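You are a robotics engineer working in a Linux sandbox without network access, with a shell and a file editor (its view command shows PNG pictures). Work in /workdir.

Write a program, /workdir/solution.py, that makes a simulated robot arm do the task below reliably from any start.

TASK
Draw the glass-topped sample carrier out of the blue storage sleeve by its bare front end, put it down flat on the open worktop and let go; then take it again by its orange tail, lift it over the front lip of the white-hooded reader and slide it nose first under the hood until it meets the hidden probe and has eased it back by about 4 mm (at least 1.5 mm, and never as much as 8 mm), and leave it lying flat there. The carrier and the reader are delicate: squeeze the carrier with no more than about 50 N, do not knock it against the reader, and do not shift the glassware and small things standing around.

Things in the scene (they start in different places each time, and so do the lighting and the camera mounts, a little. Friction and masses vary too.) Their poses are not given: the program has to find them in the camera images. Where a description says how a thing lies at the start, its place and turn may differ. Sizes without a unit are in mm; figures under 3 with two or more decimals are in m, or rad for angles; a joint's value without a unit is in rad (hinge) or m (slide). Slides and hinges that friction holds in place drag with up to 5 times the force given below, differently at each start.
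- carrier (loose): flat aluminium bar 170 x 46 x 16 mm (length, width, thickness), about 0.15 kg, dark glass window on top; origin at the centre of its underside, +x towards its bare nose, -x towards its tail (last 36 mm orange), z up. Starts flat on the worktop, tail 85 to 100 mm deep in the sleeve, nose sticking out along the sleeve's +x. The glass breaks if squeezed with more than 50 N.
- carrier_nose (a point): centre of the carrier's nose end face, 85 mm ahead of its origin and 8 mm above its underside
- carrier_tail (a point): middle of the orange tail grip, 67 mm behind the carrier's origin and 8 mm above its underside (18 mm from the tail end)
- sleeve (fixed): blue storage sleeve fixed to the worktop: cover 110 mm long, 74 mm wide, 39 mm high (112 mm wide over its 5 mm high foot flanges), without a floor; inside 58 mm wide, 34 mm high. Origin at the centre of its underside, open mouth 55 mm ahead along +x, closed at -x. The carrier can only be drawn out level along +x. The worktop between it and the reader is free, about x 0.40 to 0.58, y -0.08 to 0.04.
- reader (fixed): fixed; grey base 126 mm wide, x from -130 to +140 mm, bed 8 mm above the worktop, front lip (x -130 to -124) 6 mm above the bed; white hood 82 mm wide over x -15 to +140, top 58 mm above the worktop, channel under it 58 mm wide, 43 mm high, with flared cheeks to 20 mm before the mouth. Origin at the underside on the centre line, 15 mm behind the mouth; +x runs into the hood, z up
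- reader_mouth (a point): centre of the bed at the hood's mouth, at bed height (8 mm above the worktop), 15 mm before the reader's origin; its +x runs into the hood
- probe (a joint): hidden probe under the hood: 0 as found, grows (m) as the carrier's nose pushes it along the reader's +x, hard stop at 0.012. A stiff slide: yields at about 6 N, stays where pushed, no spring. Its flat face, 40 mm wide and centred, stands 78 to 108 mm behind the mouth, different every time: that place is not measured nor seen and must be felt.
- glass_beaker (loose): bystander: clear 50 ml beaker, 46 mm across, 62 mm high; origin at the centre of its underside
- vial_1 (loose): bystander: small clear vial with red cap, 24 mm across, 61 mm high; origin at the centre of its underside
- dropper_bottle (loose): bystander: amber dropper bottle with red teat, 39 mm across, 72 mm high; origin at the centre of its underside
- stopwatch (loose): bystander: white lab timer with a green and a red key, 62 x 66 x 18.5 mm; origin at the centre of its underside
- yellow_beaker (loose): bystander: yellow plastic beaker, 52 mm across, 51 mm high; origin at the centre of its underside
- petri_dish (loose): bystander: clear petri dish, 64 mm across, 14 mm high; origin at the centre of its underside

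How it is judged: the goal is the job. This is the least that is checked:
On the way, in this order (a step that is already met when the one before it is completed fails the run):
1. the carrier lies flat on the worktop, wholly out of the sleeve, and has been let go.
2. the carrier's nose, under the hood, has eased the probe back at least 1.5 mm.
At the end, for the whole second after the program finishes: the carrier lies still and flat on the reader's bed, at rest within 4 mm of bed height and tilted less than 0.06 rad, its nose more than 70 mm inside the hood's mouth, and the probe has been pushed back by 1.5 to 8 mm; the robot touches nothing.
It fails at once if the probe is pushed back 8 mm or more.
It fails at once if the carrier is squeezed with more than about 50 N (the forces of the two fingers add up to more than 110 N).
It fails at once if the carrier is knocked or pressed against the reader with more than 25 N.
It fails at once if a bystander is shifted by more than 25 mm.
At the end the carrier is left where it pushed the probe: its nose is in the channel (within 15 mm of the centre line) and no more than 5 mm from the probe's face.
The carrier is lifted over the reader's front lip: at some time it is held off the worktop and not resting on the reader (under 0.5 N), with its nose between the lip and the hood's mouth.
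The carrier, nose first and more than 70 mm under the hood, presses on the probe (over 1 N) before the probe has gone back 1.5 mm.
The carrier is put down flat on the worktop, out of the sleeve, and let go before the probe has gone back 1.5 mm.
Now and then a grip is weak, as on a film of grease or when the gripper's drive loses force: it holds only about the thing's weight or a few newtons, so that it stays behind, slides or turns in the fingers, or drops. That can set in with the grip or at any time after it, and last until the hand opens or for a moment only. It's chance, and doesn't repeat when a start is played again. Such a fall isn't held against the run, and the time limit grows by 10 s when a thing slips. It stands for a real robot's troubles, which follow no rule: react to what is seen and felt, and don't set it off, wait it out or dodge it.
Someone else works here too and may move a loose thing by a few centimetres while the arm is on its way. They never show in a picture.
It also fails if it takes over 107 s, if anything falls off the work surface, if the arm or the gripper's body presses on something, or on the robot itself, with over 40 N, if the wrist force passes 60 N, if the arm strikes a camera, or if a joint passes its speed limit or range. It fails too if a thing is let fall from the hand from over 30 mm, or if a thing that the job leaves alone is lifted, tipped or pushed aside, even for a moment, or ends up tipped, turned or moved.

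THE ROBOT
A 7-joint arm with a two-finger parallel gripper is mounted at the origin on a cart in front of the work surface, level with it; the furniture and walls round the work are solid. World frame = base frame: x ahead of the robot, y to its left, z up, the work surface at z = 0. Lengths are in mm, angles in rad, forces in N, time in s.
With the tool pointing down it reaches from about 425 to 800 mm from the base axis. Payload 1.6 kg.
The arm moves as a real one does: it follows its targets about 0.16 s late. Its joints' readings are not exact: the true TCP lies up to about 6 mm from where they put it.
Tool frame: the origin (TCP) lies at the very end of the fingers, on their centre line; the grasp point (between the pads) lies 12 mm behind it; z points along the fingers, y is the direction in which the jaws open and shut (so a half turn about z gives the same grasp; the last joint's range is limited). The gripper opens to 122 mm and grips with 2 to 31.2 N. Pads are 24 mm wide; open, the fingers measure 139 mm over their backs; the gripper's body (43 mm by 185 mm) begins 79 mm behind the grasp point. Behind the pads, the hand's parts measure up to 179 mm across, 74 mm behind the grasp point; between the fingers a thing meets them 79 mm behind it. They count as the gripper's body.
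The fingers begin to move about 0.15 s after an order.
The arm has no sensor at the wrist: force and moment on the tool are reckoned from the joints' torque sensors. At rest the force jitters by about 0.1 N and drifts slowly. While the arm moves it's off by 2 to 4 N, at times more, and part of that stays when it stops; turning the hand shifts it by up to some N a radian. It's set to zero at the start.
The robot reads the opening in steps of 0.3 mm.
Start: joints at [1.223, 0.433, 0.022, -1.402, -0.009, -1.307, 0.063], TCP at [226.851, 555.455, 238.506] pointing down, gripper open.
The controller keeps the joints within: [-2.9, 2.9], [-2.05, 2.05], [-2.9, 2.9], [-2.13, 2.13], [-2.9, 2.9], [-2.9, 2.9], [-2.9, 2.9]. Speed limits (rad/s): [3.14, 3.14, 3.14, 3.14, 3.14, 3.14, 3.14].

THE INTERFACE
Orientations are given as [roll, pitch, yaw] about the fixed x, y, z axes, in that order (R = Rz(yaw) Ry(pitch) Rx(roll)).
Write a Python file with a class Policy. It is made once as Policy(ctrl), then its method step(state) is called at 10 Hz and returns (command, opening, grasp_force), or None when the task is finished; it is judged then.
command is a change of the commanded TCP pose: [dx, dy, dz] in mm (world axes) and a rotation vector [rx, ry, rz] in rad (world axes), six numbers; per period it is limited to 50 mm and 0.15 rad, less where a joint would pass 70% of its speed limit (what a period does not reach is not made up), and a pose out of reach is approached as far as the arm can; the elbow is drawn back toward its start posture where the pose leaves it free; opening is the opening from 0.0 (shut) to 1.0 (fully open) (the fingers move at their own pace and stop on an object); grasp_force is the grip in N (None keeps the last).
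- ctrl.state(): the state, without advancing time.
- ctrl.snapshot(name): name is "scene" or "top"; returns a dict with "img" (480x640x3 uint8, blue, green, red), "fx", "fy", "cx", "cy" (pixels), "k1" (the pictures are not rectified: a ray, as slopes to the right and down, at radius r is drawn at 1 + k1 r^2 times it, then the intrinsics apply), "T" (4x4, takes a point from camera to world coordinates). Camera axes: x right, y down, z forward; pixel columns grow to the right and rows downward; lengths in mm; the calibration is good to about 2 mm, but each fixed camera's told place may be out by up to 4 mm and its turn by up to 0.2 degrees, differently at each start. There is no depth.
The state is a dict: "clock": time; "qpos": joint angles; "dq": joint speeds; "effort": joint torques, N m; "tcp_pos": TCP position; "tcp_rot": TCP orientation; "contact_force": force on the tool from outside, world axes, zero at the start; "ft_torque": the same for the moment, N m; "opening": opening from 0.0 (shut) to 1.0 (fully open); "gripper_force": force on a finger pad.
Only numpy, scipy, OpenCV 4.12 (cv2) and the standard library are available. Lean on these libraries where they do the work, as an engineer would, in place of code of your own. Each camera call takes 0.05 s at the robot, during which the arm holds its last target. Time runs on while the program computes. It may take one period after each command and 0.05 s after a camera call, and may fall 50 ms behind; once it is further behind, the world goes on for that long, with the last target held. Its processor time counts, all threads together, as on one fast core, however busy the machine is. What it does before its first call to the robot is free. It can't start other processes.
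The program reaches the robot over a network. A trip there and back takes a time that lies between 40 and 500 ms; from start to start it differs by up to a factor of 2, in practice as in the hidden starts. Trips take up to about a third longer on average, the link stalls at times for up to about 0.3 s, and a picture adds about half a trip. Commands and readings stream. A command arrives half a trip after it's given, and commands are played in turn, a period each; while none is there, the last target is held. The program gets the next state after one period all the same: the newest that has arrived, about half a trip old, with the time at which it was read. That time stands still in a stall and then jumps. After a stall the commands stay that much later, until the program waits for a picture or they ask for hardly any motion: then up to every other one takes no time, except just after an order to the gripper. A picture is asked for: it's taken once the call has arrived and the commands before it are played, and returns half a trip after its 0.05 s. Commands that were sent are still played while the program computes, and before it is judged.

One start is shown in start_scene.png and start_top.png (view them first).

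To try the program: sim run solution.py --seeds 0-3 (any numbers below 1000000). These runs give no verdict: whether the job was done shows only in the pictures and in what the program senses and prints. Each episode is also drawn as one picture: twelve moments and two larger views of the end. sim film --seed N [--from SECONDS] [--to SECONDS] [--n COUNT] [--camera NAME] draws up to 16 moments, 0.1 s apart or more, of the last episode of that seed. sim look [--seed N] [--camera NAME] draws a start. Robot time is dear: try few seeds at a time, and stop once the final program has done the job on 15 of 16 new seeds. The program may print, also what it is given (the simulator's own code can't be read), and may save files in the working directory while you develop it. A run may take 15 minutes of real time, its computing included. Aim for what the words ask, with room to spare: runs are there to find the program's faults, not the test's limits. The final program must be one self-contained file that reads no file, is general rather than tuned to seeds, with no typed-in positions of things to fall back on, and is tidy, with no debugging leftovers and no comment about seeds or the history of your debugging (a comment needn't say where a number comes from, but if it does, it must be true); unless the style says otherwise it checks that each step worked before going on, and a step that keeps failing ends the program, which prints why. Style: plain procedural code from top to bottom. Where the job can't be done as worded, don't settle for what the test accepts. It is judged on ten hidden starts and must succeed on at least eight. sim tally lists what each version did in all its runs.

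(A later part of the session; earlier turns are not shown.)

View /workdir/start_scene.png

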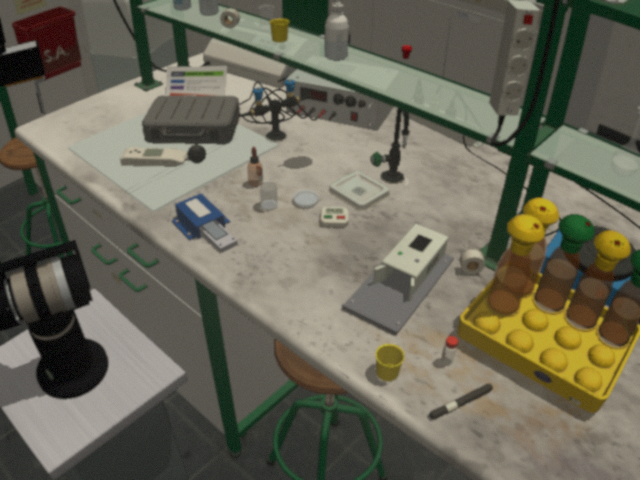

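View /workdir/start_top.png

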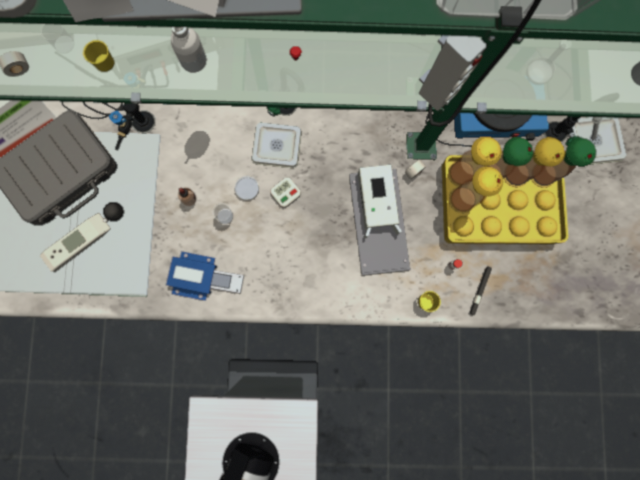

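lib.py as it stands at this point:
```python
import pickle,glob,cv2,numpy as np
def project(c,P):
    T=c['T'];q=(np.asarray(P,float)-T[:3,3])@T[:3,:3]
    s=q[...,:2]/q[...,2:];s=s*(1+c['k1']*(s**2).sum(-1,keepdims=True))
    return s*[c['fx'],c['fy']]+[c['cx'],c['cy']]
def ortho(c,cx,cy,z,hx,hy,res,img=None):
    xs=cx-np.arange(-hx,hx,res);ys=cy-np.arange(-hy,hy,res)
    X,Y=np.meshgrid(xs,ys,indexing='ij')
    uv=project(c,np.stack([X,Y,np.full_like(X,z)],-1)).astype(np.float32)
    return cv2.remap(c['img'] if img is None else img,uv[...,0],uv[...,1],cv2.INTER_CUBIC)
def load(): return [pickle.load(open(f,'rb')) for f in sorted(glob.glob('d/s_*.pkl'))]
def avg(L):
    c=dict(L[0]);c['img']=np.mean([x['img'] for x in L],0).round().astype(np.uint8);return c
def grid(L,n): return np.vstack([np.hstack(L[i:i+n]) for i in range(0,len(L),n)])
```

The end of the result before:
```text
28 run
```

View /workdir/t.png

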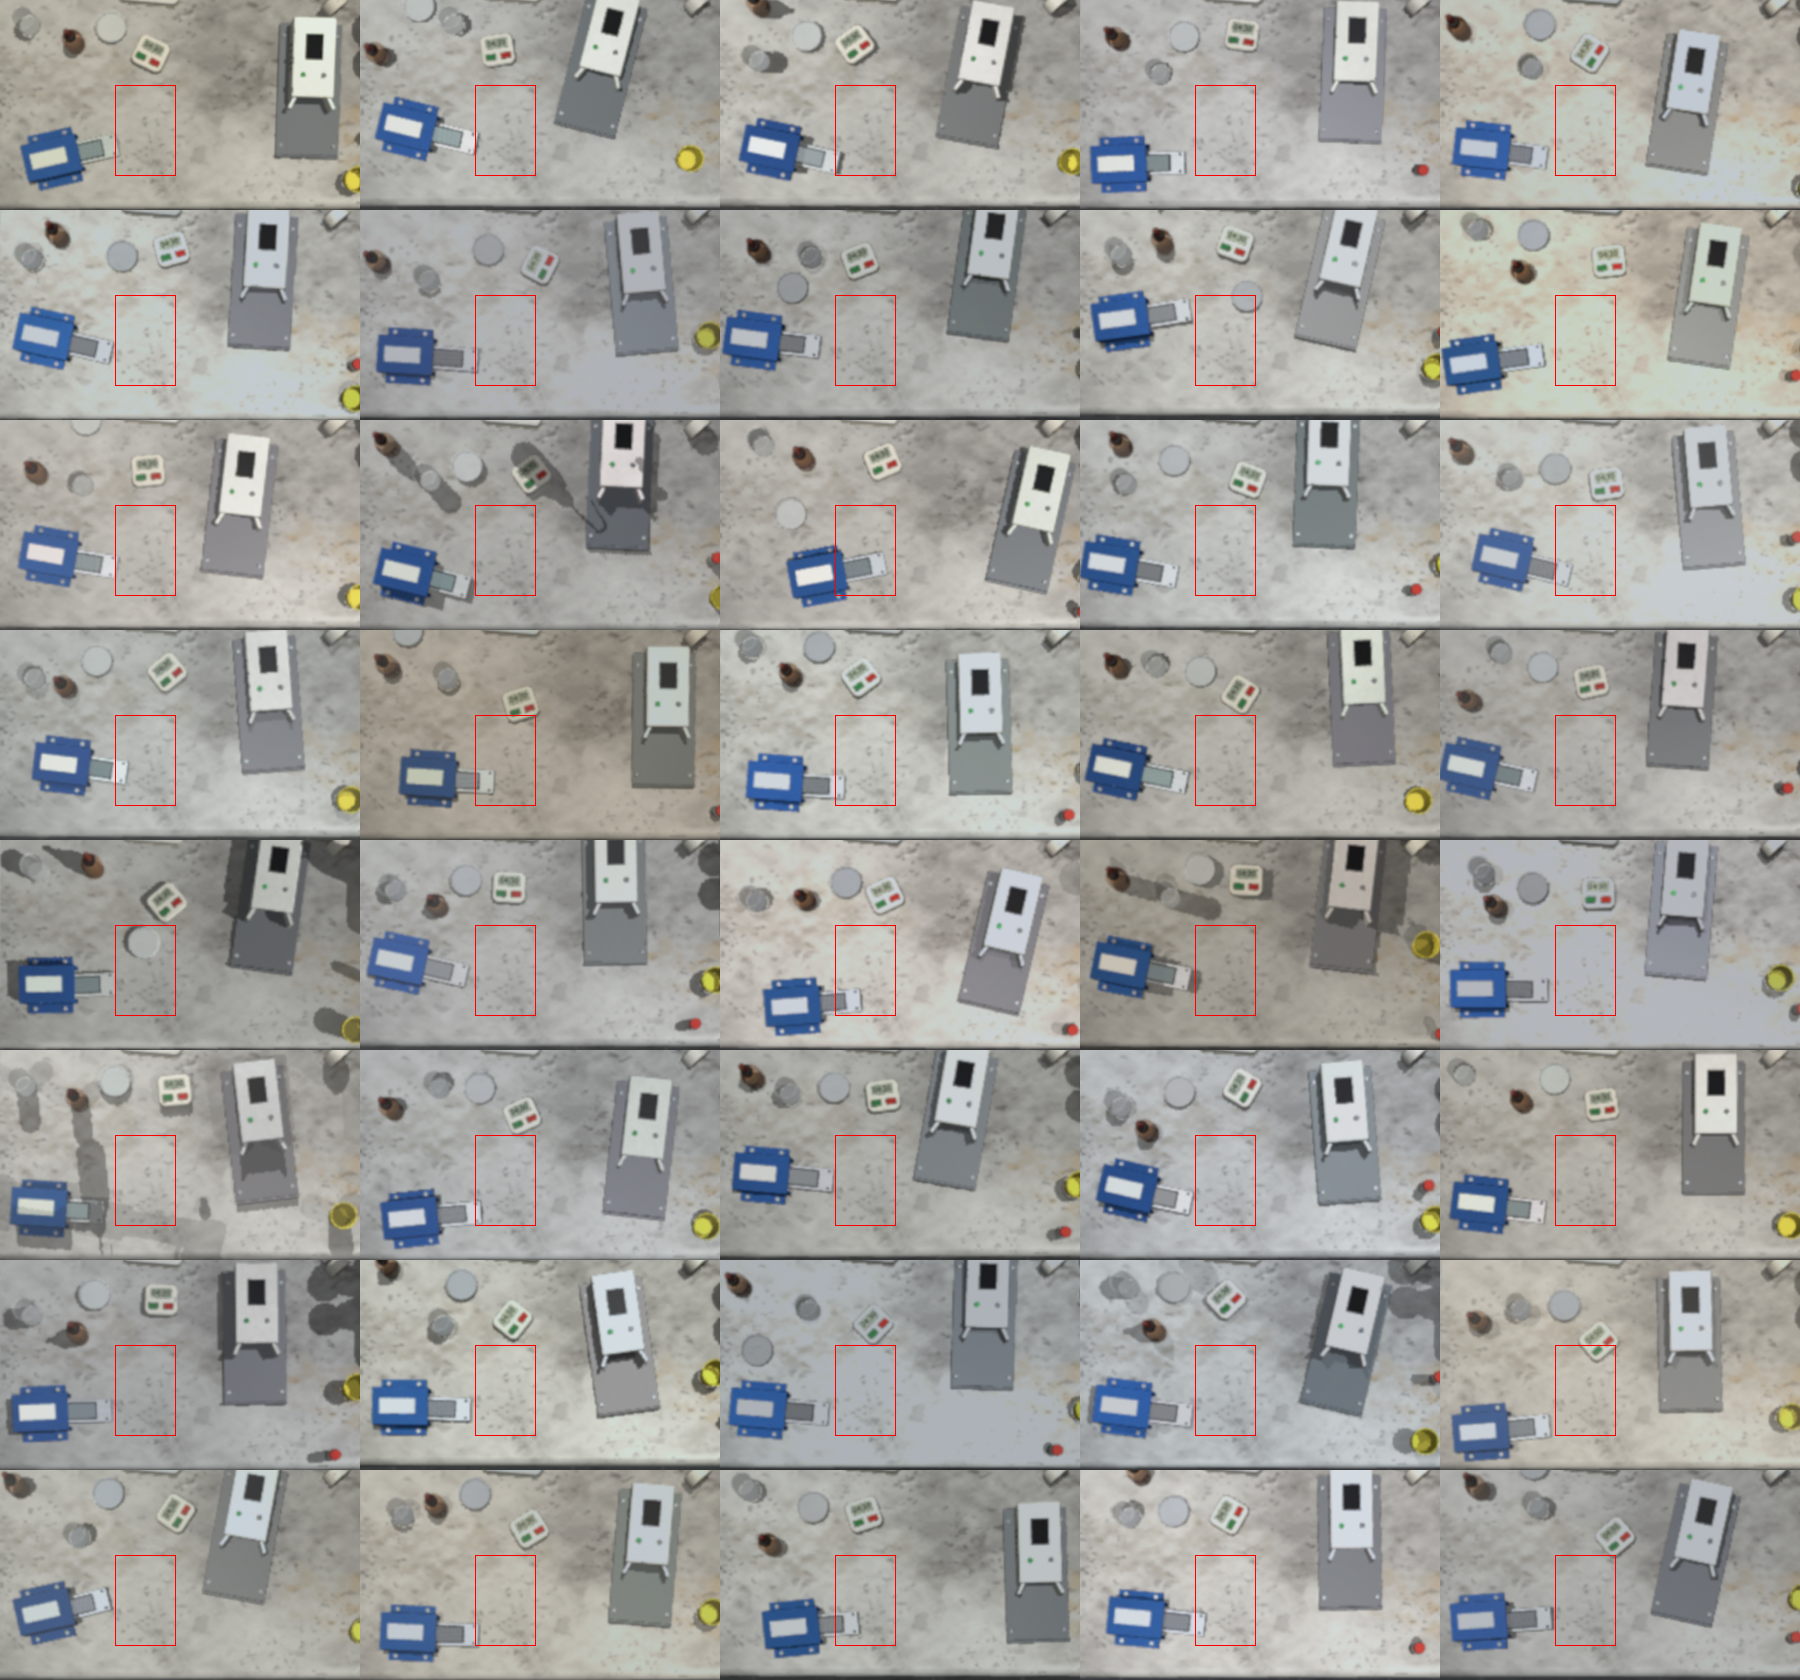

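```bash
cd /workdir; cat > vision.py <<'E'
"""Move the sample carrier from its sleeve into the reader and ease the probe back.

Units are mm, rad, N and s. Poses are 4x4 matrices. The "hand" frame is the tool
frame turned z-up, so that it is parallel to a carrier that it holds level.
"""
import cv2
import numpy as np
from scipy.optimize import least_squares
from scipy.spatial.transform import Rotation

cv2.setNumThreads(1)

# ---------------------------------------------------------------- geometry


def frame(x=0.0, y=0.0, z=0.0, roll=0.0, pitch=0.0, yaw=0.0):
    pose = np.eye(4)
    pose[:3, :3] = Rotation.from_euler("xyz", [roll, pitch, yaw]).as_matrix()
    pose[:3, 3] = x, y, z
    return pose


def coords(pose):
    """x, y, z, roll, pitch, yaw of a pose."""
    return np.r_[pose[:3, 3], Rotation.from_matrix(pose[:3, :3]).as_euler("xyz")]


def relative(base, pose):
    return np.linalg.inv(base) @ pose


def apply(pose, points):
    return np.asarray(points, float) @ pose[:3, :3].T + pose[:3, 3]


def project(view, points):
    """Pixels of world points."""
    local = (points - view["T"][:3, 3]) @ view["T"][:3, :3]
    slope = local[..., :2] / local[..., 2:]
    slope = slope * (1 + view["k1"] * (slope ** 2).sum(-1, keepdims=True))
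    return slope * [view["fx"], view["fy"]] + [view["cx"], view["cy"]]


def sample(image, pixels):
    return cv2.remap(image, pixels.astype(np.float32), None, cv2.INTER_CUBIC)


# ---------------------------------------------------------------- models of the things

# Colour channels, as weights of blue, green and red.
LIGHT = np.array([1, 1, 1]) / 3
DARK = -LIGHT
BLUE = np.array([1.0, 0, -1.0])
ORANGE = -BLUE
ALWAYS, FACING, AWAY = 0, 1, -1


def outline(x0, x1, half, z, colour, sides="fblr", seen=ALWAYS):
    """Short pieces of the front, back, left and right edges of a level rectangle.

    A row holds a piece's middle, its span, its outward normal, the channel that is
    higher inside, and whether it shows only with its side facing to or from the camera.
    """
    edges = {"f": ((x1, -half), (x1, half), (1, 0)), "b": ((x0, -half), (x0, half), (-1, 0)),
             "l": ((x0, half), (x1, half), (0, 1)), "r": ((x0, -half), (x1, -half), (0, -1))}
    rows = []
    for side in sides:
        a, b, out = (np.array(v, float) for v in edges[side])
        length = np.linalg.norm(b - a)
        count = max(1, round((length - 6) / 7))
        span = (b - a) * (length - 6) / length / count
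        for k in np.arange(count) - (count - 1) / 2:
            rows.append(np.r_[(a + b) / 2 + k * span, z, span, 0, out, 0, colour, seen])
    return np.array(rows)


def silhouette(x0, x1, half, z0, z1, colour, sides="fblr"):
    return np.vstack([outline(x0, x1, half, z0, colour, sides, FACING),
                      outline(x0, x1, half, z1, colour, sides, AWAY)])


SLEEVE_EDGES = np.vstack([outline(-42, 30, 16, 39, ORANGE),           # label
                          silhouette(-55, 55, 37, 0, 39, BLUE, "b"),
                          silhouette(-35, 50, 56, 0, 5, BLUE, "lr")])  # flanges
READER_EDGES = np.vstack([outline(57.5, 107.5, 16, 58, DARK),          # display
                          outline(-15, 140, 41, 58, LIGHT)])
CARRIER_EDGES = np.vstack([outline(-43, 57, 17, 16, DARK),             # window
                           outline(57, 85, 23, 16, LIGHT, "flr"),
                           silhouette(-85, -49, 23, 0, 16, ORANGE, "blr"),
                           outline(-85, -49, 23, 16, ORANGE, "f")])
HAND_EDGES = outline(-19, 19, 90, 168, LIGHT)                          # plate on the body

# Boxes (lowest corner, highest corner) that can hide an edge.
SLEEVE_BOXES = [((-55, -37, 0), (57, 37, 41))]
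READER_BOXES = [((-17, -43, 0), (140, 43, 60)), ((-37, 29, 0), (-15, 48, 54)),
                ((-37, -48, 0), (-15, -29, 54))]
WRIST_BOXES = [((-28, -28, 172), (28, 28, 400))]


def hand_boxes(gap):
    return WRIST_BOXES + [((-25, -96, 84), (25, 96, 172)),
                          ((-15, gap / 2 - 1, -2), (15, gap / 2 + 12, 90)),
                          ((-15, -gap / 2 - 12, -2), (15, -gap / 2 + 1, 90))]


# ---------------------------------------------------------------- fitting models to pictures


def prepare(shot):
    """A snapshot with its picture scaled so that the worktop is about 1."""
    image = shot["img"].astype(np.float32)
    image /= np.percentile(image[120:360:4, 160:480:4], 70, axis=(0, 1)).astype(np.float32)
    return dict(shot, img=cv2.GaussianBlur(image, (0, 0), 0.6))


def visible(view, edges, pose, blockers):
    """The edge pieces that the camera can see; blockers are (pose, boxes) pairs."""
    eye = view["T"][:3, 3]
    points = apply(pose, edges[:, :3])
    facing = ((eye - points) * (edges[:, 6:9] @ pose[:3, :3].T)).sum(1)
    keep = edges[:, 12] * facing >= 0
    for base, boxes in blockers:
        inverse = np.linalg.inv(base)
        start = apply(inverse, points)
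        ray = apply(inverse, eye) - start
        for low, high in boxes:
            a, b = (low - start) / ray, (high - start) / ray
            keep &= np.maximum(np.minimum(a, b).max(1), 0) > np.maximum(a, b).min(1)
    return edges[keep]


def image_normals(view, edges, pose):
    """Middle, span and outward unit normal of each piece in the picture."""
    middle = project(view, apply(pose, edges[:, :3]))
    span = project(view, apply(pose, edges[:, :3] + edges[:, 3:6])) - middle
    out = project(view, apply(pose, edges[:, :3] + edges[:, 6:9])) - middle
    normal = span[:, ::-1] * [1, -1] / np.linalg.norm(span, axis=1, keepdims=True)
    return middle, span, normal * np.sign((normal * out).sum(1, keepdims=True))


def match_edges(view, edges, pose, reach):
    """Look up to `reach` pixels either side of each piece for its step in colour.

    Returns model points, picture normals, the pixels found and weights (0 if none).
    """
    if not len(edges):
        return np.zeros((0, 3)), np.zeros((0, 2)), np.zeros((0, 2)), np.zeros(0)
    middle, span, normal = image_normals(view, edges, pose)
    across = np.arange(-reach - 1, reach + 1.01, 0.5)
    line = middle[:, None] + across[:, None] * normal[:, None]
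    colours = np.mean([sample(view["img"], line + k * span[:, None])
                       for k in (-1 / 3, 0, 1 / 3)], axis=0)
    profile = (colours * edges[:, None, 9:12]).sum(2)
    fall = profile[:, :-2] - profile[:, 2:]
    left, centre, right = fall[:, :-2], fall[:, 1:-1], fall[:, 2:]
    offsets = across[2:-2]
    merit = ((centre >= left) & (centre > right)) * np.sqrt(np.maximum(centre, 0))
    best = np.arange(len(edges)), (merit * np.exp(-(offsets / reach) ** 2)).argmax(1)
    bend = np.minimum(left[best] - 2 * centre[best] + right[best], -1e-6)
    shift = offsets[best[1]] + np.clip(0.25 * (left[best] - right[best]) / bend, -0.5, 0.5)
    weight = np.clip((merit[best] ** 2 - 0.015) / 0.06, 0, 1)
    return edges[:, :3], normal, middle + shift[:, None] * normal, weight


def misses(view, pose, match):
    """Distances in pixels between the model's edges and those found."""
    points, normal, found, _ = match
    return ((project(view, apply(pose, points)) - found) * normal).sum(1)


def robust(view, pose, match):
    """Residuals whose sum of squares is a Cauchy loss on the misses."""
    miss = misses(view, pose, match) / 0.4
    return match[3] * np.sign(miss) * np.sqrt(np.log1p(miss ** 2))


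def fit_pose(views, edges, guess, spread, blockers=(), reaches=(3, 2, 1.5)):
    """Refine a pose, `spread` being how unsure its six coordinates are.

    Returns the pose and, per view, the share of the unhidden edges that bear it out.
    """
    spread = np.array(spread, float)
    free = spread > 0

    def posed(p):
        change = np.zeros(6)
        change[free] = p * spread[free]
        return guess @ frame(*change)

    def residuals(p):
        pose = posed(p)
        return np.concatenate([robust(v, pose, m) for v, m in zip(views, matches)] + [p])

    p = np.zeros(free.sum())
    for reach in reaches:
        pose = posed(p)
        matches = [match_edges(v, visible(v, edges, pose, blockers), pose, reach) for v in views]
        p = least_squares(residuals, p, method="lm", max_nfev=60, ftol=1e-4).x
    pose = posed(p)
    support = [((abs(misses(v, pose, m)) < 0.7) & (m[3] > 0.2)).sum() / max(len(m[3]), 12)
               for v, m in zip(views, matches)]
    return pose, np.array(support)


def plan_view(view, z, xs, ys):
    """The picture laid out on the level plane at height z; rows follow y, columns x."""
    x, y = np.meshgrid(xs, ys)
    return sample(view["img"], project(view, np.dstack([x, y, np.full_like(x, z)])))


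def find_pattern(view, z, colour, patches):
    """Pose on the worktop at which a pattern of (x0, x1, half width, value) matches best."""
    cell = 4.0
    xs, ys = np.arange(280, 860, cell), np.arange(-520, 420, cell)
    plan = (plan_view(view, z, xs, ys) @ colour).astype(np.float32)
    size = max(np.hypot(max(-x0, x1), half) for x0, x1, half, _ in patches) // cell + 1
    u, v = np.meshgrid(*[np.arange(-size, size + 1) * cell] * 2)
    plan = cv2.copyMakeBorder(plan, *[int(size)] * 4, cv2.BORDER_REPLICATE)
    best = -np.inf, None
    for yaw in np.arange(-np.pi, np.pi, np.pi / 36):
        x, y = np.cos(yaw) * u + np.sin(yaw) * v, np.cos(yaw) * v - np.sin(yaw) * u
        pattern = np.full(u.shape, np.nan, np.float32)
        for x0, x1, half, value in patches:
            pattern[(x >= x0) & (x <= x1) & (abs(y) <= half)] = value
        pattern = np.nan_to_num(pattern - np.nanmean(pattern))
        _, score, _, (col, row) = cv2.minMaxLoc(
            cv2.filter2D(plan, -1, pattern / abs(pattern).sum())[int(size):-int(size), int(size):-int(size)])
        if score > best[0]:
            best = score, frame(xs[col], ys[row], yaw=yaw)
    return best[1]
E
cat > t1.py <<'E'
from lib import load,grid
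from vision import *
import time
np.set_printoptions(precision=2,suppress=True,linewidth=200)
D=load();A=[]
for i,d in enumerate(D):
    t=time.time()
    V=[prepare(d[n][0]) for n in('top','scene')]
    s=find_pattern(V[0],39,BLUE,[(-70,70,70,0),(-35,55,56,1),(-55,55,37,1),(-42,30,16,0)])
    r=find_pattern(V[0],58,LIGHT,[(-30,140,56,.4),(-15,140,41,1),(57.5,107.5,16,-1)])
    t1=time.time()-t
    o=[]
    for g,E in((s,SLEEVE_EDGES),(r,READER_EDGES)):
        p,su=fit_pose(V[:1],E,g,[5,5,0,0,0,.1])
        q,sv=fit_pose(V[1:],E,p,[8,8,0,0,0,.02],reaches=(6,4,2,1.5))
        o+=[coords(p)[[0,1,5]],(coords(q)-coords(p))[[0,1,5]]*[1,1,57],np.r_[su,sv]]
    print(i,*o,'%.2f %.2f'%(t1,time.time()-t))
E
python3 t1.py
```

```text
0 [434.32 160.67  -1.35] [ 6.48 -3.63  0.13] [1.   0.59] [ 564.24 -346.75   -0.04] [ 3.36 -6.45  0.15] [0.96 0.85] 3.55 4.09
1 [493.69 170.99  -1.82] [-0.55  2.58  0.01] [1.   0.88] [ 613.38 -209.28   -0.25] [-3.39 -0.79 -0.27] [0.98 0.94] 3.38 3.46
2 [452.48 163.63  -1.77] [-3.47  2.84  0.04] [0.97 0.62] [ 592.1  -245.82   -0.19] [-6.4   2.87  0.01] [0.98 0.95] 3.53 3.59
3 [422.49 185.42  -1.53] [1.21 0.12 0.25] [1.   0.62] [ 595.35 -275.01   -0.04] [-1.5   2.76 -0.28] [0.94 0.92] 1.93 2.04
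4 [451.08 179.71  -1.68] [ 1.46 -0.14  0.27] [1.   0.71] [ 537.25 -222.05   -0.16] [ 0.65 -1.47  0.37] [0.93 0.87] 1.92 2.00
5 [494.96 176.61  -1.78] [-0.41  0.76 -0.04] [1.   0.95] [ 602.18 -254.75   -0.06] [ 0.71 -0.62  0.04] [0.82 0.88] 2.56 2.61
6 [458.83 172.75  -1.63] [ 4.43  3.74 -0.19] [1.   0.69] [ 593.88 -292.29    0.09] [1.41 2.51 0.04] [0.98 0.89] 3.36 3.41
7 [490.77 198.55  -1.71] [-0.91 -2.59 -0.18] [1.   0.78] [ 623.21 -261.92   -0.14] [-6.03 -3.08 -0.11] [0.98 0.89] 2.88 2.94
8 [529.4  182.23  -1.43] [-1.81  5.76 -0.16] [1.   0.59] [ 609.11 -249.1    -0.22] [-4.86  2.72 -0.55] [0.81 0.92] 2.39 2.44
9 [442.75 199.54  -1.43] [6.88 0.6  0.3 ] [0.98 0.59] [ 569.94 -265.87   -0.15] [ 4.64  1.22 -0.02] [0.86 0.9 ] 2.61 2.71
10 [479.   166.84  -1.75] [ 5.36  4.55 -0.1 ] [1.   0.98] [ 568.73 -207.63   -0.12] [ 3.25  0.78 -0.  ] [0.98 0.86] 2.38 2.43
11 [444.21 175.    -1.81] [ 0.25 -1.73  0.03] [1.   0.88] [ 621.74 -247.96   -0.05] [-1.06 -1.5   0.3 ] [0.98 0.93] 2.75 2.81
12 [439.35  71.16  -1.39] [4.53 1.47 0.08] [1.   0.64] [ 542.32 -349.72   -0.22] [ 0.83 -1.88  0.03] [0.96 0.82] 3.43 3.51
13 [460.93 202.87  -1.74] [ 0.02 -6.57 -0.12] [0.97 0.83] [ 624.87 -221.75   -0.04] [-0.2  -5.67  0.12] [0.96 0.92] 2.26 2.32
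14 [472.1  139.09  -1.8 ] [ 4.78 -4.33 -0.12] [1.   0.67] [ 585.19 -266.61    0.09] [ 0.11 -6.85  0.12] [0.94 0.83] 1.91 1.96
15 [480.52 140.89  -1.69] [ 0.07  0.06 -0.11] [1.   0.71] [ 597.3  -266.75    0.07] [-2.45 -0.32  0.02] [0.98 0.9 ] 2.84 2.92
16 [454.61 128.67  -1.64] [5.   0.58 0.25] [1.   0.69] [ 565.79 -336.52   -0.01] [ 3.07 -0.19  0.12] [0.98 0.88] 2.40 2.52
17 [446.21 154.04  -1.64] [ 7.39  4.67 -0.25] [1.   0.74] [ 552.45 -247.55    0.03] [2.88 2.7  0.11] [1.   0.87] 3.26 3.32
18 [472.64 190.96  -1.78] [ 0.86 -6.14  0.38] [0.91 0.66] [ 608.85 -292.33    0.04] [-0.86 -8.71  0.06] [0.93 0.95] 2.75 3.06
19 [474.47 204.16  -1.79] [-9.17 -8.44  0.33] [1.   0.72] [ 603.39 -212.57   -0.08] [-9.9  -7.8  -0.08] [0.93 0.86] 2.70 2.76
20 [460.73 170.57  -1.56] [ 5.47  2.43 -0.27] [1.   0.59] [ 616.34 -269.99   -0.14] [2.35 2.02 0.22] [0.98 0.69] 1.78 1.83
21 [505.66 187.69  -1.77] [3.36 4.57 0.13] [1.   0.95] [ 631.75 -238.19    0.01] [2.96 0.7  0.36] [0.99 0.92] 2.70 2.77
22 [417.97 119.23  -1.5 ] [-1.63 -1.99 -0.01] [1.   0.57] [ 539.46 -295.07   -0.24] [-6.73 -1.05 -0.02] [0.98 0.88] 2.86 2.91
23 [497.42 182.    -1.77] [-0.77  3.56 -0.14] [1.   0.97] [ 618.87 -264.11   -0.12] [-1.82  2.33  0.11] [0.96 0.94] 2.49 2.55
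24 [451.87 186.93  -1.57] [ -1.32 -11.23   0.07] [1.  0.6] [ 604.9  -211.28   -0.09] [-4.74 -8.91 -0.04] [0.89 0.87] 2.09 2.13
25 [434.36 185.9   -1.64] [ 2.08 -5.48 -0.36] [1.   0.76] [ 576.92 -248.7     0.11] [-3.07 -6.48 -0.04] [0.98 0.95] 2.75 2.89
26 [413.54 163.39  -1.46] [ 0.07 -2.    0.15] [1.   0.57] [ 545.64 -289.9    -0.13] [-4.43 -1.44  0.52] [0.82 0.9 ] 2.08 2.18
27 [501.49 180.84  -1.66] [-0.45  0.63 -0.1 ] [0.98 0.74] [ 607.98 -199.67   -0.18] [-5.56  0.36 -0.2 ] [0.98 0.85] 3.09 3.13
28 [470.93 169.11  -1.8 ] [-1.82 -3.7  -0.16] [1.   0.83] [ 574.92 -258.87    0.08] [-5.85 -5.72 -0.14] [0.94 0.9 ] 1.72 1.81
29 [442.71 184.09  -1.69] [10.28 -2.95  0.03] [1.   0.76] [ 590.64 -275.79   -0.  ] [ 7.19 -6.89  0.03] [0.96 0.82] 2.21 2.27
30 [444.3  182.82  -1.52] [9.34 1.87 0.03] [1.   0.57] [ 590.34 -239.38    0.01] [ 5.44  0.84 -0.24] [0.96 0.79] 2.37 2.41
31 [456.62 183.09  -1.59] [-4.22 -0.11  0.33] [1.   0.66] [ 572.7  -249.31    0.14] [-5.08 -1.78  0.13] [0.98 0.9 ] 2.23 2.34
32 [451.96 187.67  -1.66] [ -3.41 -11.65   0.14] [1.   0.79] [ 622.1  -257.19   -0.03] [ -7.05 -10.02   0.02] [0.94 0.85] 2.42 2.47
33 [455.98 178.95  -1.69] [ 2.83 -5.22 -0.07] [1.   0.95] [ 577.74 -260.5    -0.23] [-0.69 -6.1  -0.14] [0.94 0.85] 3.08 3.13
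34 [407.05 181.46  -1.49] [2.44 3.32 0.11] [1.   0.62] [ 576.93 -228.22    0.02] [0.56 3.28 0.2 ] [0.99 0.88] 2.64 2.72
35 [465.83 175.64  -1.35] [ 3.66 -9.14  0.12] [1.   0.57] [ 620.95 -218.59   -0.19] [-1.56 -7.53 -0.09] [0.99 0.93] 2.32 2.37
36 [424.97 167.12  -1.62] [11.8   6.93 -0.44] [1.   0.71] [ 570.58 -298.76   -0.09] [ 6.93  3.28 -0.33] [0.93 0.89] 2.38 2.43
37 [434.86 122.06  -1.47] [-1.81 -6.53  0.31] [1.   0.66] [ 535.47 -361.57    0.03] [-5.43 -4.31  0.01] [0.96 0.92] 1.76 1.81
38 [453.63 152.56  -1.67] [ 7.01 -1.78 -0.2 ] [1.   0.81] [ 601.17 -268.42    0.01] [ 3.5  -2.49  0.09] [0.98 0.93] 2.58 2.65
39 [447.7  184.98  -1.51] [-2.02 -9.63  0.25] [1.   0.71] [ 575.51 -239.15   -0.22] [-5.27 -8.15 -0.08] [1.  0.9] 2.05 2.10
```

```bash
cd /workdir; python3 - <<'E'
s=open('vision.py').read()
a=s.index('def find_pattern')
s=s[:a]+'''def find_pattern(view, z, colour, patches):
    """Pose on the worktop at which a pattern of (x0, x1, half width, value) matches best."""
    cell = 5.0
    xs, ys = np.arange(250, 880, cell), np.arange(-560, 420, cell)
    plan = (plan_view(view, z, xs, ys) @ colour).astype(np.float32)
    size = int(max(np.hypot(max(-x0, x1), half) for x0, x1, half, _ in patches) / cell)
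    u, v = np.meshgrid(*[np.arange(-size, size + 1) * cell] * 2)
    best = -np.inf, None
    for yaw in np.arange(-np.pi, np.pi, np.pi / 24):
        x, y = np.cos(yaw) * u + np.sin(yaw) * v, np.cos(yaw) * v - np.sin(yaw) * u
        pattern = np.full(u.shape, np.nan, np.float32)
        for x0, x1, half, value in patches:
            pattern[(x >= x0) & (x <= x1) & (abs(y) <= half)] = value
        pattern = np.nan_to_num(pattern - np.nanmean(pattern))
        scores = cv2.matchTemplate(plan, pattern / abs(pattern).sum(), cv2.TM_CCORR)
        _, score, _, (col, row) = cv2.minMaxLoc(scores)
        if score > best[0]:
            best = score, frame(xs[col + size], ys[row + size], yaw=yaw)
    return best[1]


def align_cameras(views, things):
    """Correct the cameras' poses so that they agree on the fixed things.

    `things` lists (edges, its pose as each view sees it). Returns the cameras' poses
    and the things' poses.
    """
    matches = [[match_edges(v, visible(v, edges, pose, ()), pose, 1.5)
                for v, pose in zip(views, poses)] for edges, poses in things]

    def unpack(p):
        cameras = [v["T"] @ frame(*(c * CAMERA_SPREAD)) for v, c in zip(views, p[:12].reshape(2, 6))]
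        poses = [seen[0] @ frame(x, y, yaw=turn / 100)
                 for (_, seen), (x, y, turn) in zip(things, p[12:].reshape(-1, 3))]
        return cameras, poses

    def residuals(p, measure):
        cameras, poses = unpack(p)
        return np.concatenate([measure(dict(v, T=camera), pose, m)
                               for pose, per_view in zip(poses, matches)
                               for v, camera, m in zip(views, cameras, per_view)] + [p[:12]])

    p = np.zeros(12 + 3 * len(things))
    for measure in (lambda v, pose, m: m[3] * misses(v, pose, m), robust):
        p = least_squares(residuals, p, method="lm", args=(measure,), max_nfev=150, ftol=1e-4).x
    return unpack(p)
'''
s=s.replace('ALWAYS, FACING','CAMERA_SPREAD = np.array([1.2, 1.2, 1.2, 0.001, 0.001, 0.001])\nALWAYS, FACING')
open('vision.py','w').write(s)
E
cat > t1.py <<'E'
from lib import load,grid
from vision import *
import time,pickle,collections
np.set_printoptions(precision=2,suppress=True,linewidth=200)
D=load();A=collections.defaultdict(list)
def resid(A,name,V,E,p,bl=()):
    for k,v in enumerate(V):
        e=visible(v,E,p,bl);m=match_edges(v,e,p,2);r=misses(v,p,m)
        sc=((project(v,apply(p,e[:,:3]+e[:,6:9]))-project(v,apply(p,e[:,:3])))*m[1]).sum(1)
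        for ee,rr,w,s in zip(e,r,m[3],sc):
            key=(name,k,'x=%g'%ee[0] if ee[6] else 'y=%g'%ee[1],'z=%g'%ee[2],int(ee[6]+ee[7]),round(ee[9],1))
            A[key].append(-rr/s if w>.2 else np.nan)
def report(A):
    for k in sorted(A):
        a=np.array(A[k]);b=a[~np.isnan(a)]
        if len(b):print(k,len(a),'found %.2f outward %.2f mad %.2f'%(len(b)/len(a),np.median(b),1.48*np.median(abs(b-np.median(b)))))
def survey(V):
    s=find_pattern(V[0],39,BLUE,[(-70,70,70,0),(-35,55,56,1),(-55,55,37,1),(-42,30,16,0)])
    r=find_pattern(V[0],58,LIGHT,[(-30,140,56,.4),(-15,140,41,1),(57.5,107.5,16,-1)])
    th=[]
    for g,E in((s,SLEEVE_EDGES),(r,READER_EDGES)):
        p,su=fit_pose(V[:1],E,g,[5,5,0,0,0,.1],reaches=(4,3,2))
        q,sv=fit_pose(V[1:],E,p,[8,8,0,0,0,.02],reaches=(7,4,2))
        th.append((E,[p,q]))
    return align_cameras(V,th)
if __name__=='__main__':
  for i,d in enumerate(D):
    t=time.process_time()
    V=[prepare(d[n][0]) for n in('top','scene')]
    C,P=survey(V)
    if i%4==0:print(i,coords(P[0]),coords(P[1]),time.process_time()-t)
    V=[dict(v,T=c) for v,c in zip(V,C)]
    resid(A,'sl',V,SLEEVE_EDGES,P[0]);resid(A,'rd',V,READER_EDGES,P[1])
    if i==3:C3=C
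  L,I=pickle.load(open('exp1.pkl','rb'))
  for t,s,st in I:
    V=[dict(prepare(v),T=c) for v,c in zip((t,s),C3)]
    H=frame(*st['tcp_pos'],*st['tcp_rot'])@frame(roll=np.pi)
    p,su=fit_pose(V,HAND_EDGES,H,[6,6,6,0,0,.02],[(H,WRIST_BOXES)],reaches=(5,3,2,1.5))
    print(coords(p)-coords(H),su);resid(A,'hand',V,HAND_EDGES,p,[(p,WRIST_BOXES)])
  report(A)
E
python3 t1.py
```

```text
0 [437.21 158.41   0.     0.     0.    -1.35] [ 566.46 -350.73    0.      0.      0.     -0.03] 1.4451580570000004
4 [452.07 179.86   0.     0.     0.    -1.68] [ 537.99 -222.92    0.      0.      0.     -0.16] 0.25911163000000315
8 [528.2  184.29   0.     0.     0.    -1.43] [ 606.87 -248.12    0.      0.      0.     -0.22] 0.18206005800000113
12 [440.63  70.65   0.     0.     0.    -1.39] [ 542.3  -351.57    0.      0.      0.     -0.22] 0.11978636100000273
16 [457.27 129.44   0.     0.     0.    -1.64] [ 567.83 -336.41    0.      0.      0.     -0.01] 0.21658203099999795
20 [463.19 171.93   0.     0.     0.    -1.56] [ 617.68 -268.55    0.      0.      0.     -0.14] 0.1581036840000003
24 [453.18 184.86   0.     0.     0.    -1.57] [ 605.47 -213.84    0.      0.      0.     -0.08] 0.26248556399999856
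28 [470.83 167.96   0.     0.     0.    -1.8 ] [ 573.8  -261.51    0.      0.      0.      0.08] 0.2394873120000014
32 [451.71 184.41   0.     0.     0.    -1.66] [ 621.06 -260.92    0.      0.      0.     -0.03] 0.19056552499999668
36 [429.99 169.48   0.     0.     0.    -1.63] [ 573.63 -297.26    0.      0.      0.     -0.09] 0.40379871500000064
[-3.33  1.36  5.24  0.    0.    0.02] [0.86 0.81]
[-3.67  1.75  4.88  0.    0.    0.02] [0.78 0.71]
[-0.9   5.63  2.78  0.    0.    0.02] [0.59 0.69]
[-1.06  6.16  3.56  0.    0.    0.02] [0.59 0.78]
('hand', 0, 'x=-19', 'z=168', -1, np.float64(0.3)) 55 found 0.80 outward 0.42 mad 0.38
('hand', 0, 'x=19', 'z=168', 1, np.float64(0.3)) 56 found 0.86 outward 0.34 mad 0.25
('hand', 0, 'y=-90', 'z=168', -1, np.float64(0.3)) 20 found 0.50 outward 0.23 mad 0.27
('hand', 0, 'y=90', 'z=168', 1, np.float64(0.3)) 20 found 0.60 outward -0.06 mad 0.18
('hand', 1, 'x=-19', 'z=168', -1, np.float64(0.3)) 54 found 0.98 outward 0.25 mad 0.68
('hand', 1, 'x=19', 'z=168', 1, np.float64(0.3)) 51 found 0.96 outward 0.01 mad 0.63
('hand', 1, 'y=-90', 'z=168', -1, np.float64(0.3)) 20 found 1.00 outward -2.24 mad 0.83
('hand', 1, 'y=90', 'z=168', 1, np.float64(0.3)) 20 found 0.85 outward -2.57 mad 1.64
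('rd', 0, 'x=-15', 'z=58', -1, np.float64(0.3)) 440 found 1.00 outward -0.65 mad 0.60
('rd', 0, 'x=107.5', 'z=58', 1, np.float64(-0.3)) 160 found 1.00 outward 0.17 mad 0.34
('rd', 0, 'x=140', 'z=58', 1, np.float64(0.3)) 440 found 1.00 outward -0.79 mad 0.57
('rd', 0, 'x=57.5', 'z=58', -1, np.float64(-0.3)) 160 found 1.00 outward -1.35 mad 0.48
('rd', 0, 'y=-16', 'z=58', -1, np.float64(-0.3)) 240 found 1.00 outward 0.50 mad 0.36
('rd', 0, 'y=-41', 'z=58', -1, np.float64(0.3)) 840 found 1.00 outward -0.75 mad 0.51
('rd', 0, 'y=16', 'z=58', 1, np.float64(-0.3)) 240 found 1.00 outward 0.21 mad 0.36
('rd', 0, 'y=41', 'z=58', 1, np.float64(0.3)) 840 found 1.00 outward -0.40 mad 0.36
('rd', 1, 'x=-15', 'z=58', -1, np.float64(0.3)) 440 found 1.00 outward 0.90 mad 0.95
('rd', 1, 'x=107.5', 'z=58', 1, np.float64(-0.3)) 160 found 1.00 outward 0.86 mad 0.62
('rd', 1, 'x=140', 'z=58', 1, np.float64(0.3)) 440 found 1.00 outward -0.55 mad 0.60
('rd', 1, 'x=57.5', 'z=58', -1, np.float64(-0.3)) 160 found 1.00 outward -2.28 mad 0.56
('rd', 1, 'y=-16', 'z=58', -1, np.float64(-0.3)) 240 found 1.00 outward -1.49 mad 0.57
('rd', 1, 'y=-41', 'z=58', -1, np.float64(0.3)) 840 found 1.00 outward 0.12 mad 0.39
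('rd', 1, 'y=16', 'z=58', 1, np.float64(-0.3)) 240 found 1.00 outward 1.91 mad 0.48
('rd', 1, 'y=41', 'z=58', 1, np.float64(0.3)) 840 found 1.00 outward -0.28 mad 0.37
('sl', 0, 'x=-42', 'z=39', -1, np.float64(-1.0)) 160 found 1.00 outward 1.01 mad 0.36
('sl', 0, 'x=-55', 'z=39', -1, np.float64(1.0)) 400 found 1.00 outward -0.23 mad 0.20
('sl', 0, 'x=30', 'z=39', 1, np.float64(-1.0)) 160 found 1.00 outward 0.16 mad 0.24
('sl', 0, 'y=-16', 'z=39', -1, np.float64(-1.0)) 360 found 1.00 outward 0.55 mad 0.38
('sl', 0, 'y=-56', 'z=0', -1, np.float64(1.0)) 385 found 1.00 outward -0.57 mad 0.40
('sl', 0, 'y=-56', 'z=5', -1, np.float64(1.0)) 55 found 1.00 outward -0.40 mad 0.45
('sl', 0, 'y=16', 'z=39', 1, np.float64(-1.0)) 360 found 1.00 outward 0.27 mad 0.30
('sl', 0, 'y=56', 'z=5', 1, np.float64(1.0)) 440 found 1.00 outward -1.00 mad 0.50
('sl', 1, 'x=-42', 'z=39', -1, np.float64(-1.0)) 160 found 1.00 outward 2.73 mad 0.58
('sl', 1, 'x=-55', 'z=39', -1, np.float64(1.0)) 400 found 1.00 outward -0.30 mad 1.04
('sl', 1, 'x=30', 'z=39', 1, np.float64(-1.0)) 160 found 1.00 outward -0.13 mad 0.41
('sl', 1, 'y=-16', 'z=39', -1, np.float64(-1.0)) 360 found 1.00 outward 1.98 mad 0.94
('sl', 1, 'y=-56', 'z=0', -1, np.float64(1.0)) 440 found 0.99 outward -1.26 mad 0.67
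('sl', 1, 'y=16', 'z=39', 1, np.float64(-1.0)) 360 found 1.00 outward 0.49 mad 0.48
('sl', 1, 'y=56', 'z=5', 1, np.float64(1.0)) 440 found 0.88 outward -0.41 mad 2.31
```

```bash
cd /workdir; sed -i 's/outline(-42, 30, 16, 39, ORANGE)/outline(-42, 30, 16, 40, ORANGE)/; s/outline(57.5, 107.5, 16, 58, DARK)/outline(59, 107, 16, 60, DARK)/; s/outline(-19, 19, 90, 168, LIGHT)/outline(-19, 19, 89, 170, LIGHT)/' vision.py
cat >> lib.py <<'E'
def overlay(S,v,E,p,bl,ctr,k=6,hw=65,hh=50):
    u=project(v,ctr).astype(int)
    im=np.clip(cv2.getRectSubPix(np.clip(v['img']*170,0,255).astype(np.uint8),(2*hw+1,2*hh+1),(float(u[0]),float(u[1]))),0,255)
    im=cv2.resize(im,None,fx=k,fy=k,interpolation=cv2.INTER_CUBIC)
    e=S.visible(v,E,p,bl)
    if len(e):
      m=S.match_edges(v,e,p,2);q=project(v,S.apply(p,m[0]))
      f=lambda a:tuple(((a-u+[hw+.5,hh+.5])*k-.5).round().astype(int))
      for a,b,w in zip(q,m[2],m[3]):
        if w>.2:cv2.circle(im,f(b),2,(0,255,0),-1)
        cv2.circle(im,f(a),1,(0,0,255),-1)
    return im
E
cat > t2.py <<'E'
from t1 import *
import vision as S,lib
A=collections.defaultdict(list)
V=[prepare(D[3][n][0]) for n in('top','scene')];C3,P=survey(V)
L,I=pickle.load(open('exp1.pkl','rb'));o=[]
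for t,s,st in I:
    V=[dict(prepare(v),T=c) for v,c in zip((t,s),C3)]
    H=frame(*st['tcp_pos'],*st['tcp_rot'])@frame(roll=np.pi)
    p,su=fit_pose(V,HAND_EDGES,H,[6,6,6,0.0,0.0,.02],[(H,WRIST_BOXES)],reaches=(5,3,2,1.5))
    print(coords(p)-coords(H),su,(coords(p)-coords(H))[3:]*1000);resid(A,'hand',V,HAND_EDGES,p,[(p,WRIST_BOXES)])
    o+=[lib.overlay(S,v,HAND_EDGES,p,[(p,WRIST_BOXES)],apply(p,[0,0,150])) for v in V]
report(A)
cv2.imwrite('t.png',grid(o[2:],2))
E
python3 t2.py; python3 t1.py | grep -E "'(rd|sl)'"
```

View /workdir/t.png

```text
[-2.65  1.07  3.39  0.    0.    0.02] [0.86 0.89] [ 0.04  0.08 15.77]
[-1.19  1.42  3.12  0.    0.    0.02] [0.7  0.83] [ 0.05  0.15 21.37]
[-1.34  4.09  1.3   0.    0.    0.02] [0.62 0.74] [ 0.05  0.11 20.3 ]
[-1.48  4.6   2.04  0.    0.    0.02] [0.59 0.78] [ 0.06  0.1  20.06]
('hand', 0, 'x=-19', 'z=170', -1, np.float64(0.3)) 51 found 0.80 outward 0.38 mad 0.35
('hand', 0, 'x=19', 'z=170', 1, np.float64(0.3)) 52 found 0.85 outward 0.35 mad 0.26
('hand', 0, 'y=-89', 'z=170', -1, np.float64(0.3)) 20 found 1.00 outward -0.94 mad 1.62
('hand', 0, 'y=89', 'z=170', 1, np.float64(0.3)) 20 found 0.75 outward -1.96 mad 1.57
('hand', 1, 'x=-19', 'z=170', -1, np.float64(0.3)) 54 found 1.00 outward 0.11 mad 0.54
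('hand', 1, 'x=19', 'z=170', 1, np.float64(0.3)) 51 found 0.96 outward -0.06 mad 0.59
('hand', 1, 'y=-89', 'z=170', -1, np.float64(0.3)) 20 found 1.00 outward -0.91 mad 0.96
('hand', 1, 'y=89', 'z=170', 1, np.float64(0.3)) 20 found 1.00 outward -3.62 mad 1.36
('rd', 0, 'x=-15', 'z=58', -1, np.float64(0.3)) 440 found 1.00 outward -1.01 mad 0.69
('rd', 0, 'x=107', 'z=60', 1, np.float64(-0.3)) 160 found 1.00 outward 0.37 mad 0.33
('rd', 0, 'x=140', 'z=58', 1, np.float64(0.3)) 440 found 1.00 outward -0.45 mad 0.52
('rd', 0, 'x=59', 'z=60', -1, np.float64(-0.3)) 160 found 1.00 outward 0.29 mad 0.42
('rd', 0, 'y=-16', 'z=60', -1, np.float64(-0.3)) 240 found 1.00 outward 0.34 mad 0.30
('rd', 0, 'y=-41', 'z=58', -1, np.float64(0.3)) 840 found 1.00 outward -0.69 mad 0.47
('rd', 0, 'y=16', 'z=60', 1, np.float64(-0.3)) 240 found 1.00 outward 0.32 mad 0.37
('rd', 0, 'y=41', 'z=58', 1, np.float64(0.3)) 840 found 1.00 outward -0.47 mad 0.37
('rd', 1, 'x=-15', 'z=58', -1, np.float64(0.3)) 440 found 1.00 outward 0.25 mad 0.95
('rd', 1, 'x=107', 'z=60', 1, np.float64(-0.3)) 160 found 1.00 outward -0.14 mad 0.57
('rd', 1, 'x=140', 'z=58', 1, np.float64(0.3)) 440 found 1.00 outward -0.02 mad 0.49
('rd', 1, 'x=59', 'z=60', -1, np.float64(-0.3)) 160 found 1.00 outward 0.51 mad 0.49
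('rd', 1, 'y=-16', 'z=60', -1, np.float64(-0.3)) 240 found 1.00 outward -0.25 mad 0.46
('rd', 1, 'y=-41', 'z=58', -1, np.float64(0.3)) 840 found 1.00 outward 0.06 mad 0.40
('rd', 1, 'y=16', 'z=60', 1, np.float64(-0.3)) 240 found 1.00 outward 0.58 mad 0.42
('rd', 1, 'y=41', 'z=58', 1, np.float64(0.3)) 840 found 1.00 outward -0.19 mad 0.33
('sl', 0, 'x=-42', 'z=40', -1, np.float64(-1.0)) 160 found 1.00 outward 0.82 mad 0.39
('sl', 0, 'x=-55', 'z=39', -1, np.float64(1.0)) 400 found 1.00 outward -0.14 mad 0.18
('sl', 0, 'x=30', 'z=40', 1, np.float64(-1.0)) 160 found 1.00 outward 0.30 mad 0.24
('sl', 0, 'y=-16', 'z=40', -1, np.float64(-1.0)) 360 found 1.00 outward 0.55 mad 0.38
('sl', 0, 'y=-56', 'z=0', -1, np.float64(1.0)) 385 found 1.00 outward -0.68 mad 0.42
('sl', 0, 'y=-56', 'z=5', -1, np.float64(1.0)) 55 found 1.00 outward -0.43 mad 0.55
('sl', 0, 'y=16', 'z=40', 1, np.float64(-1.0)) 360 found 1.00 outward 0.27 mad 0.31
('sl', 0, 'y=56', 'z=5', 1, np.float64(1.0)) 440 found 1.00 outward -0.95 mad 0.45
('sl', 1, 'x=-42', 'z=40', -1, np.float64(-1.0)) 160 found 1.00 outward 1.81 mad 0.48
('sl', 1, 'x=-55', 'z=39', -1, np.float64(1.0)) 400 found 1.00 outward 0.01 mad 0.97
('sl', 1, 'x=30', 'z=40', 1, np.float64(-1.0)) 160 found 1.00 outward 0.62 mad 0.48
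('sl', 1, 'y=-16', 'z=40', -1, np.float64(-1.0)) 360 found 1.00 outward 1.95 mad 0.88
('sl', 1, 'y=-56', 'z=0', -1, np.float64(1.0)) 440 found 0.99 outward -1.93 mad 0.89
('sl', 1, 'y=16', 'z=40', 1, np.float64(-1.0)) 360 found 1.00 outward 0.42 mad 0.51
('sl', 1, 'y=56', 'z=5', 1, np.float64(1.0)) 440 found 0.83 outward -0.22 mad 1.95
```

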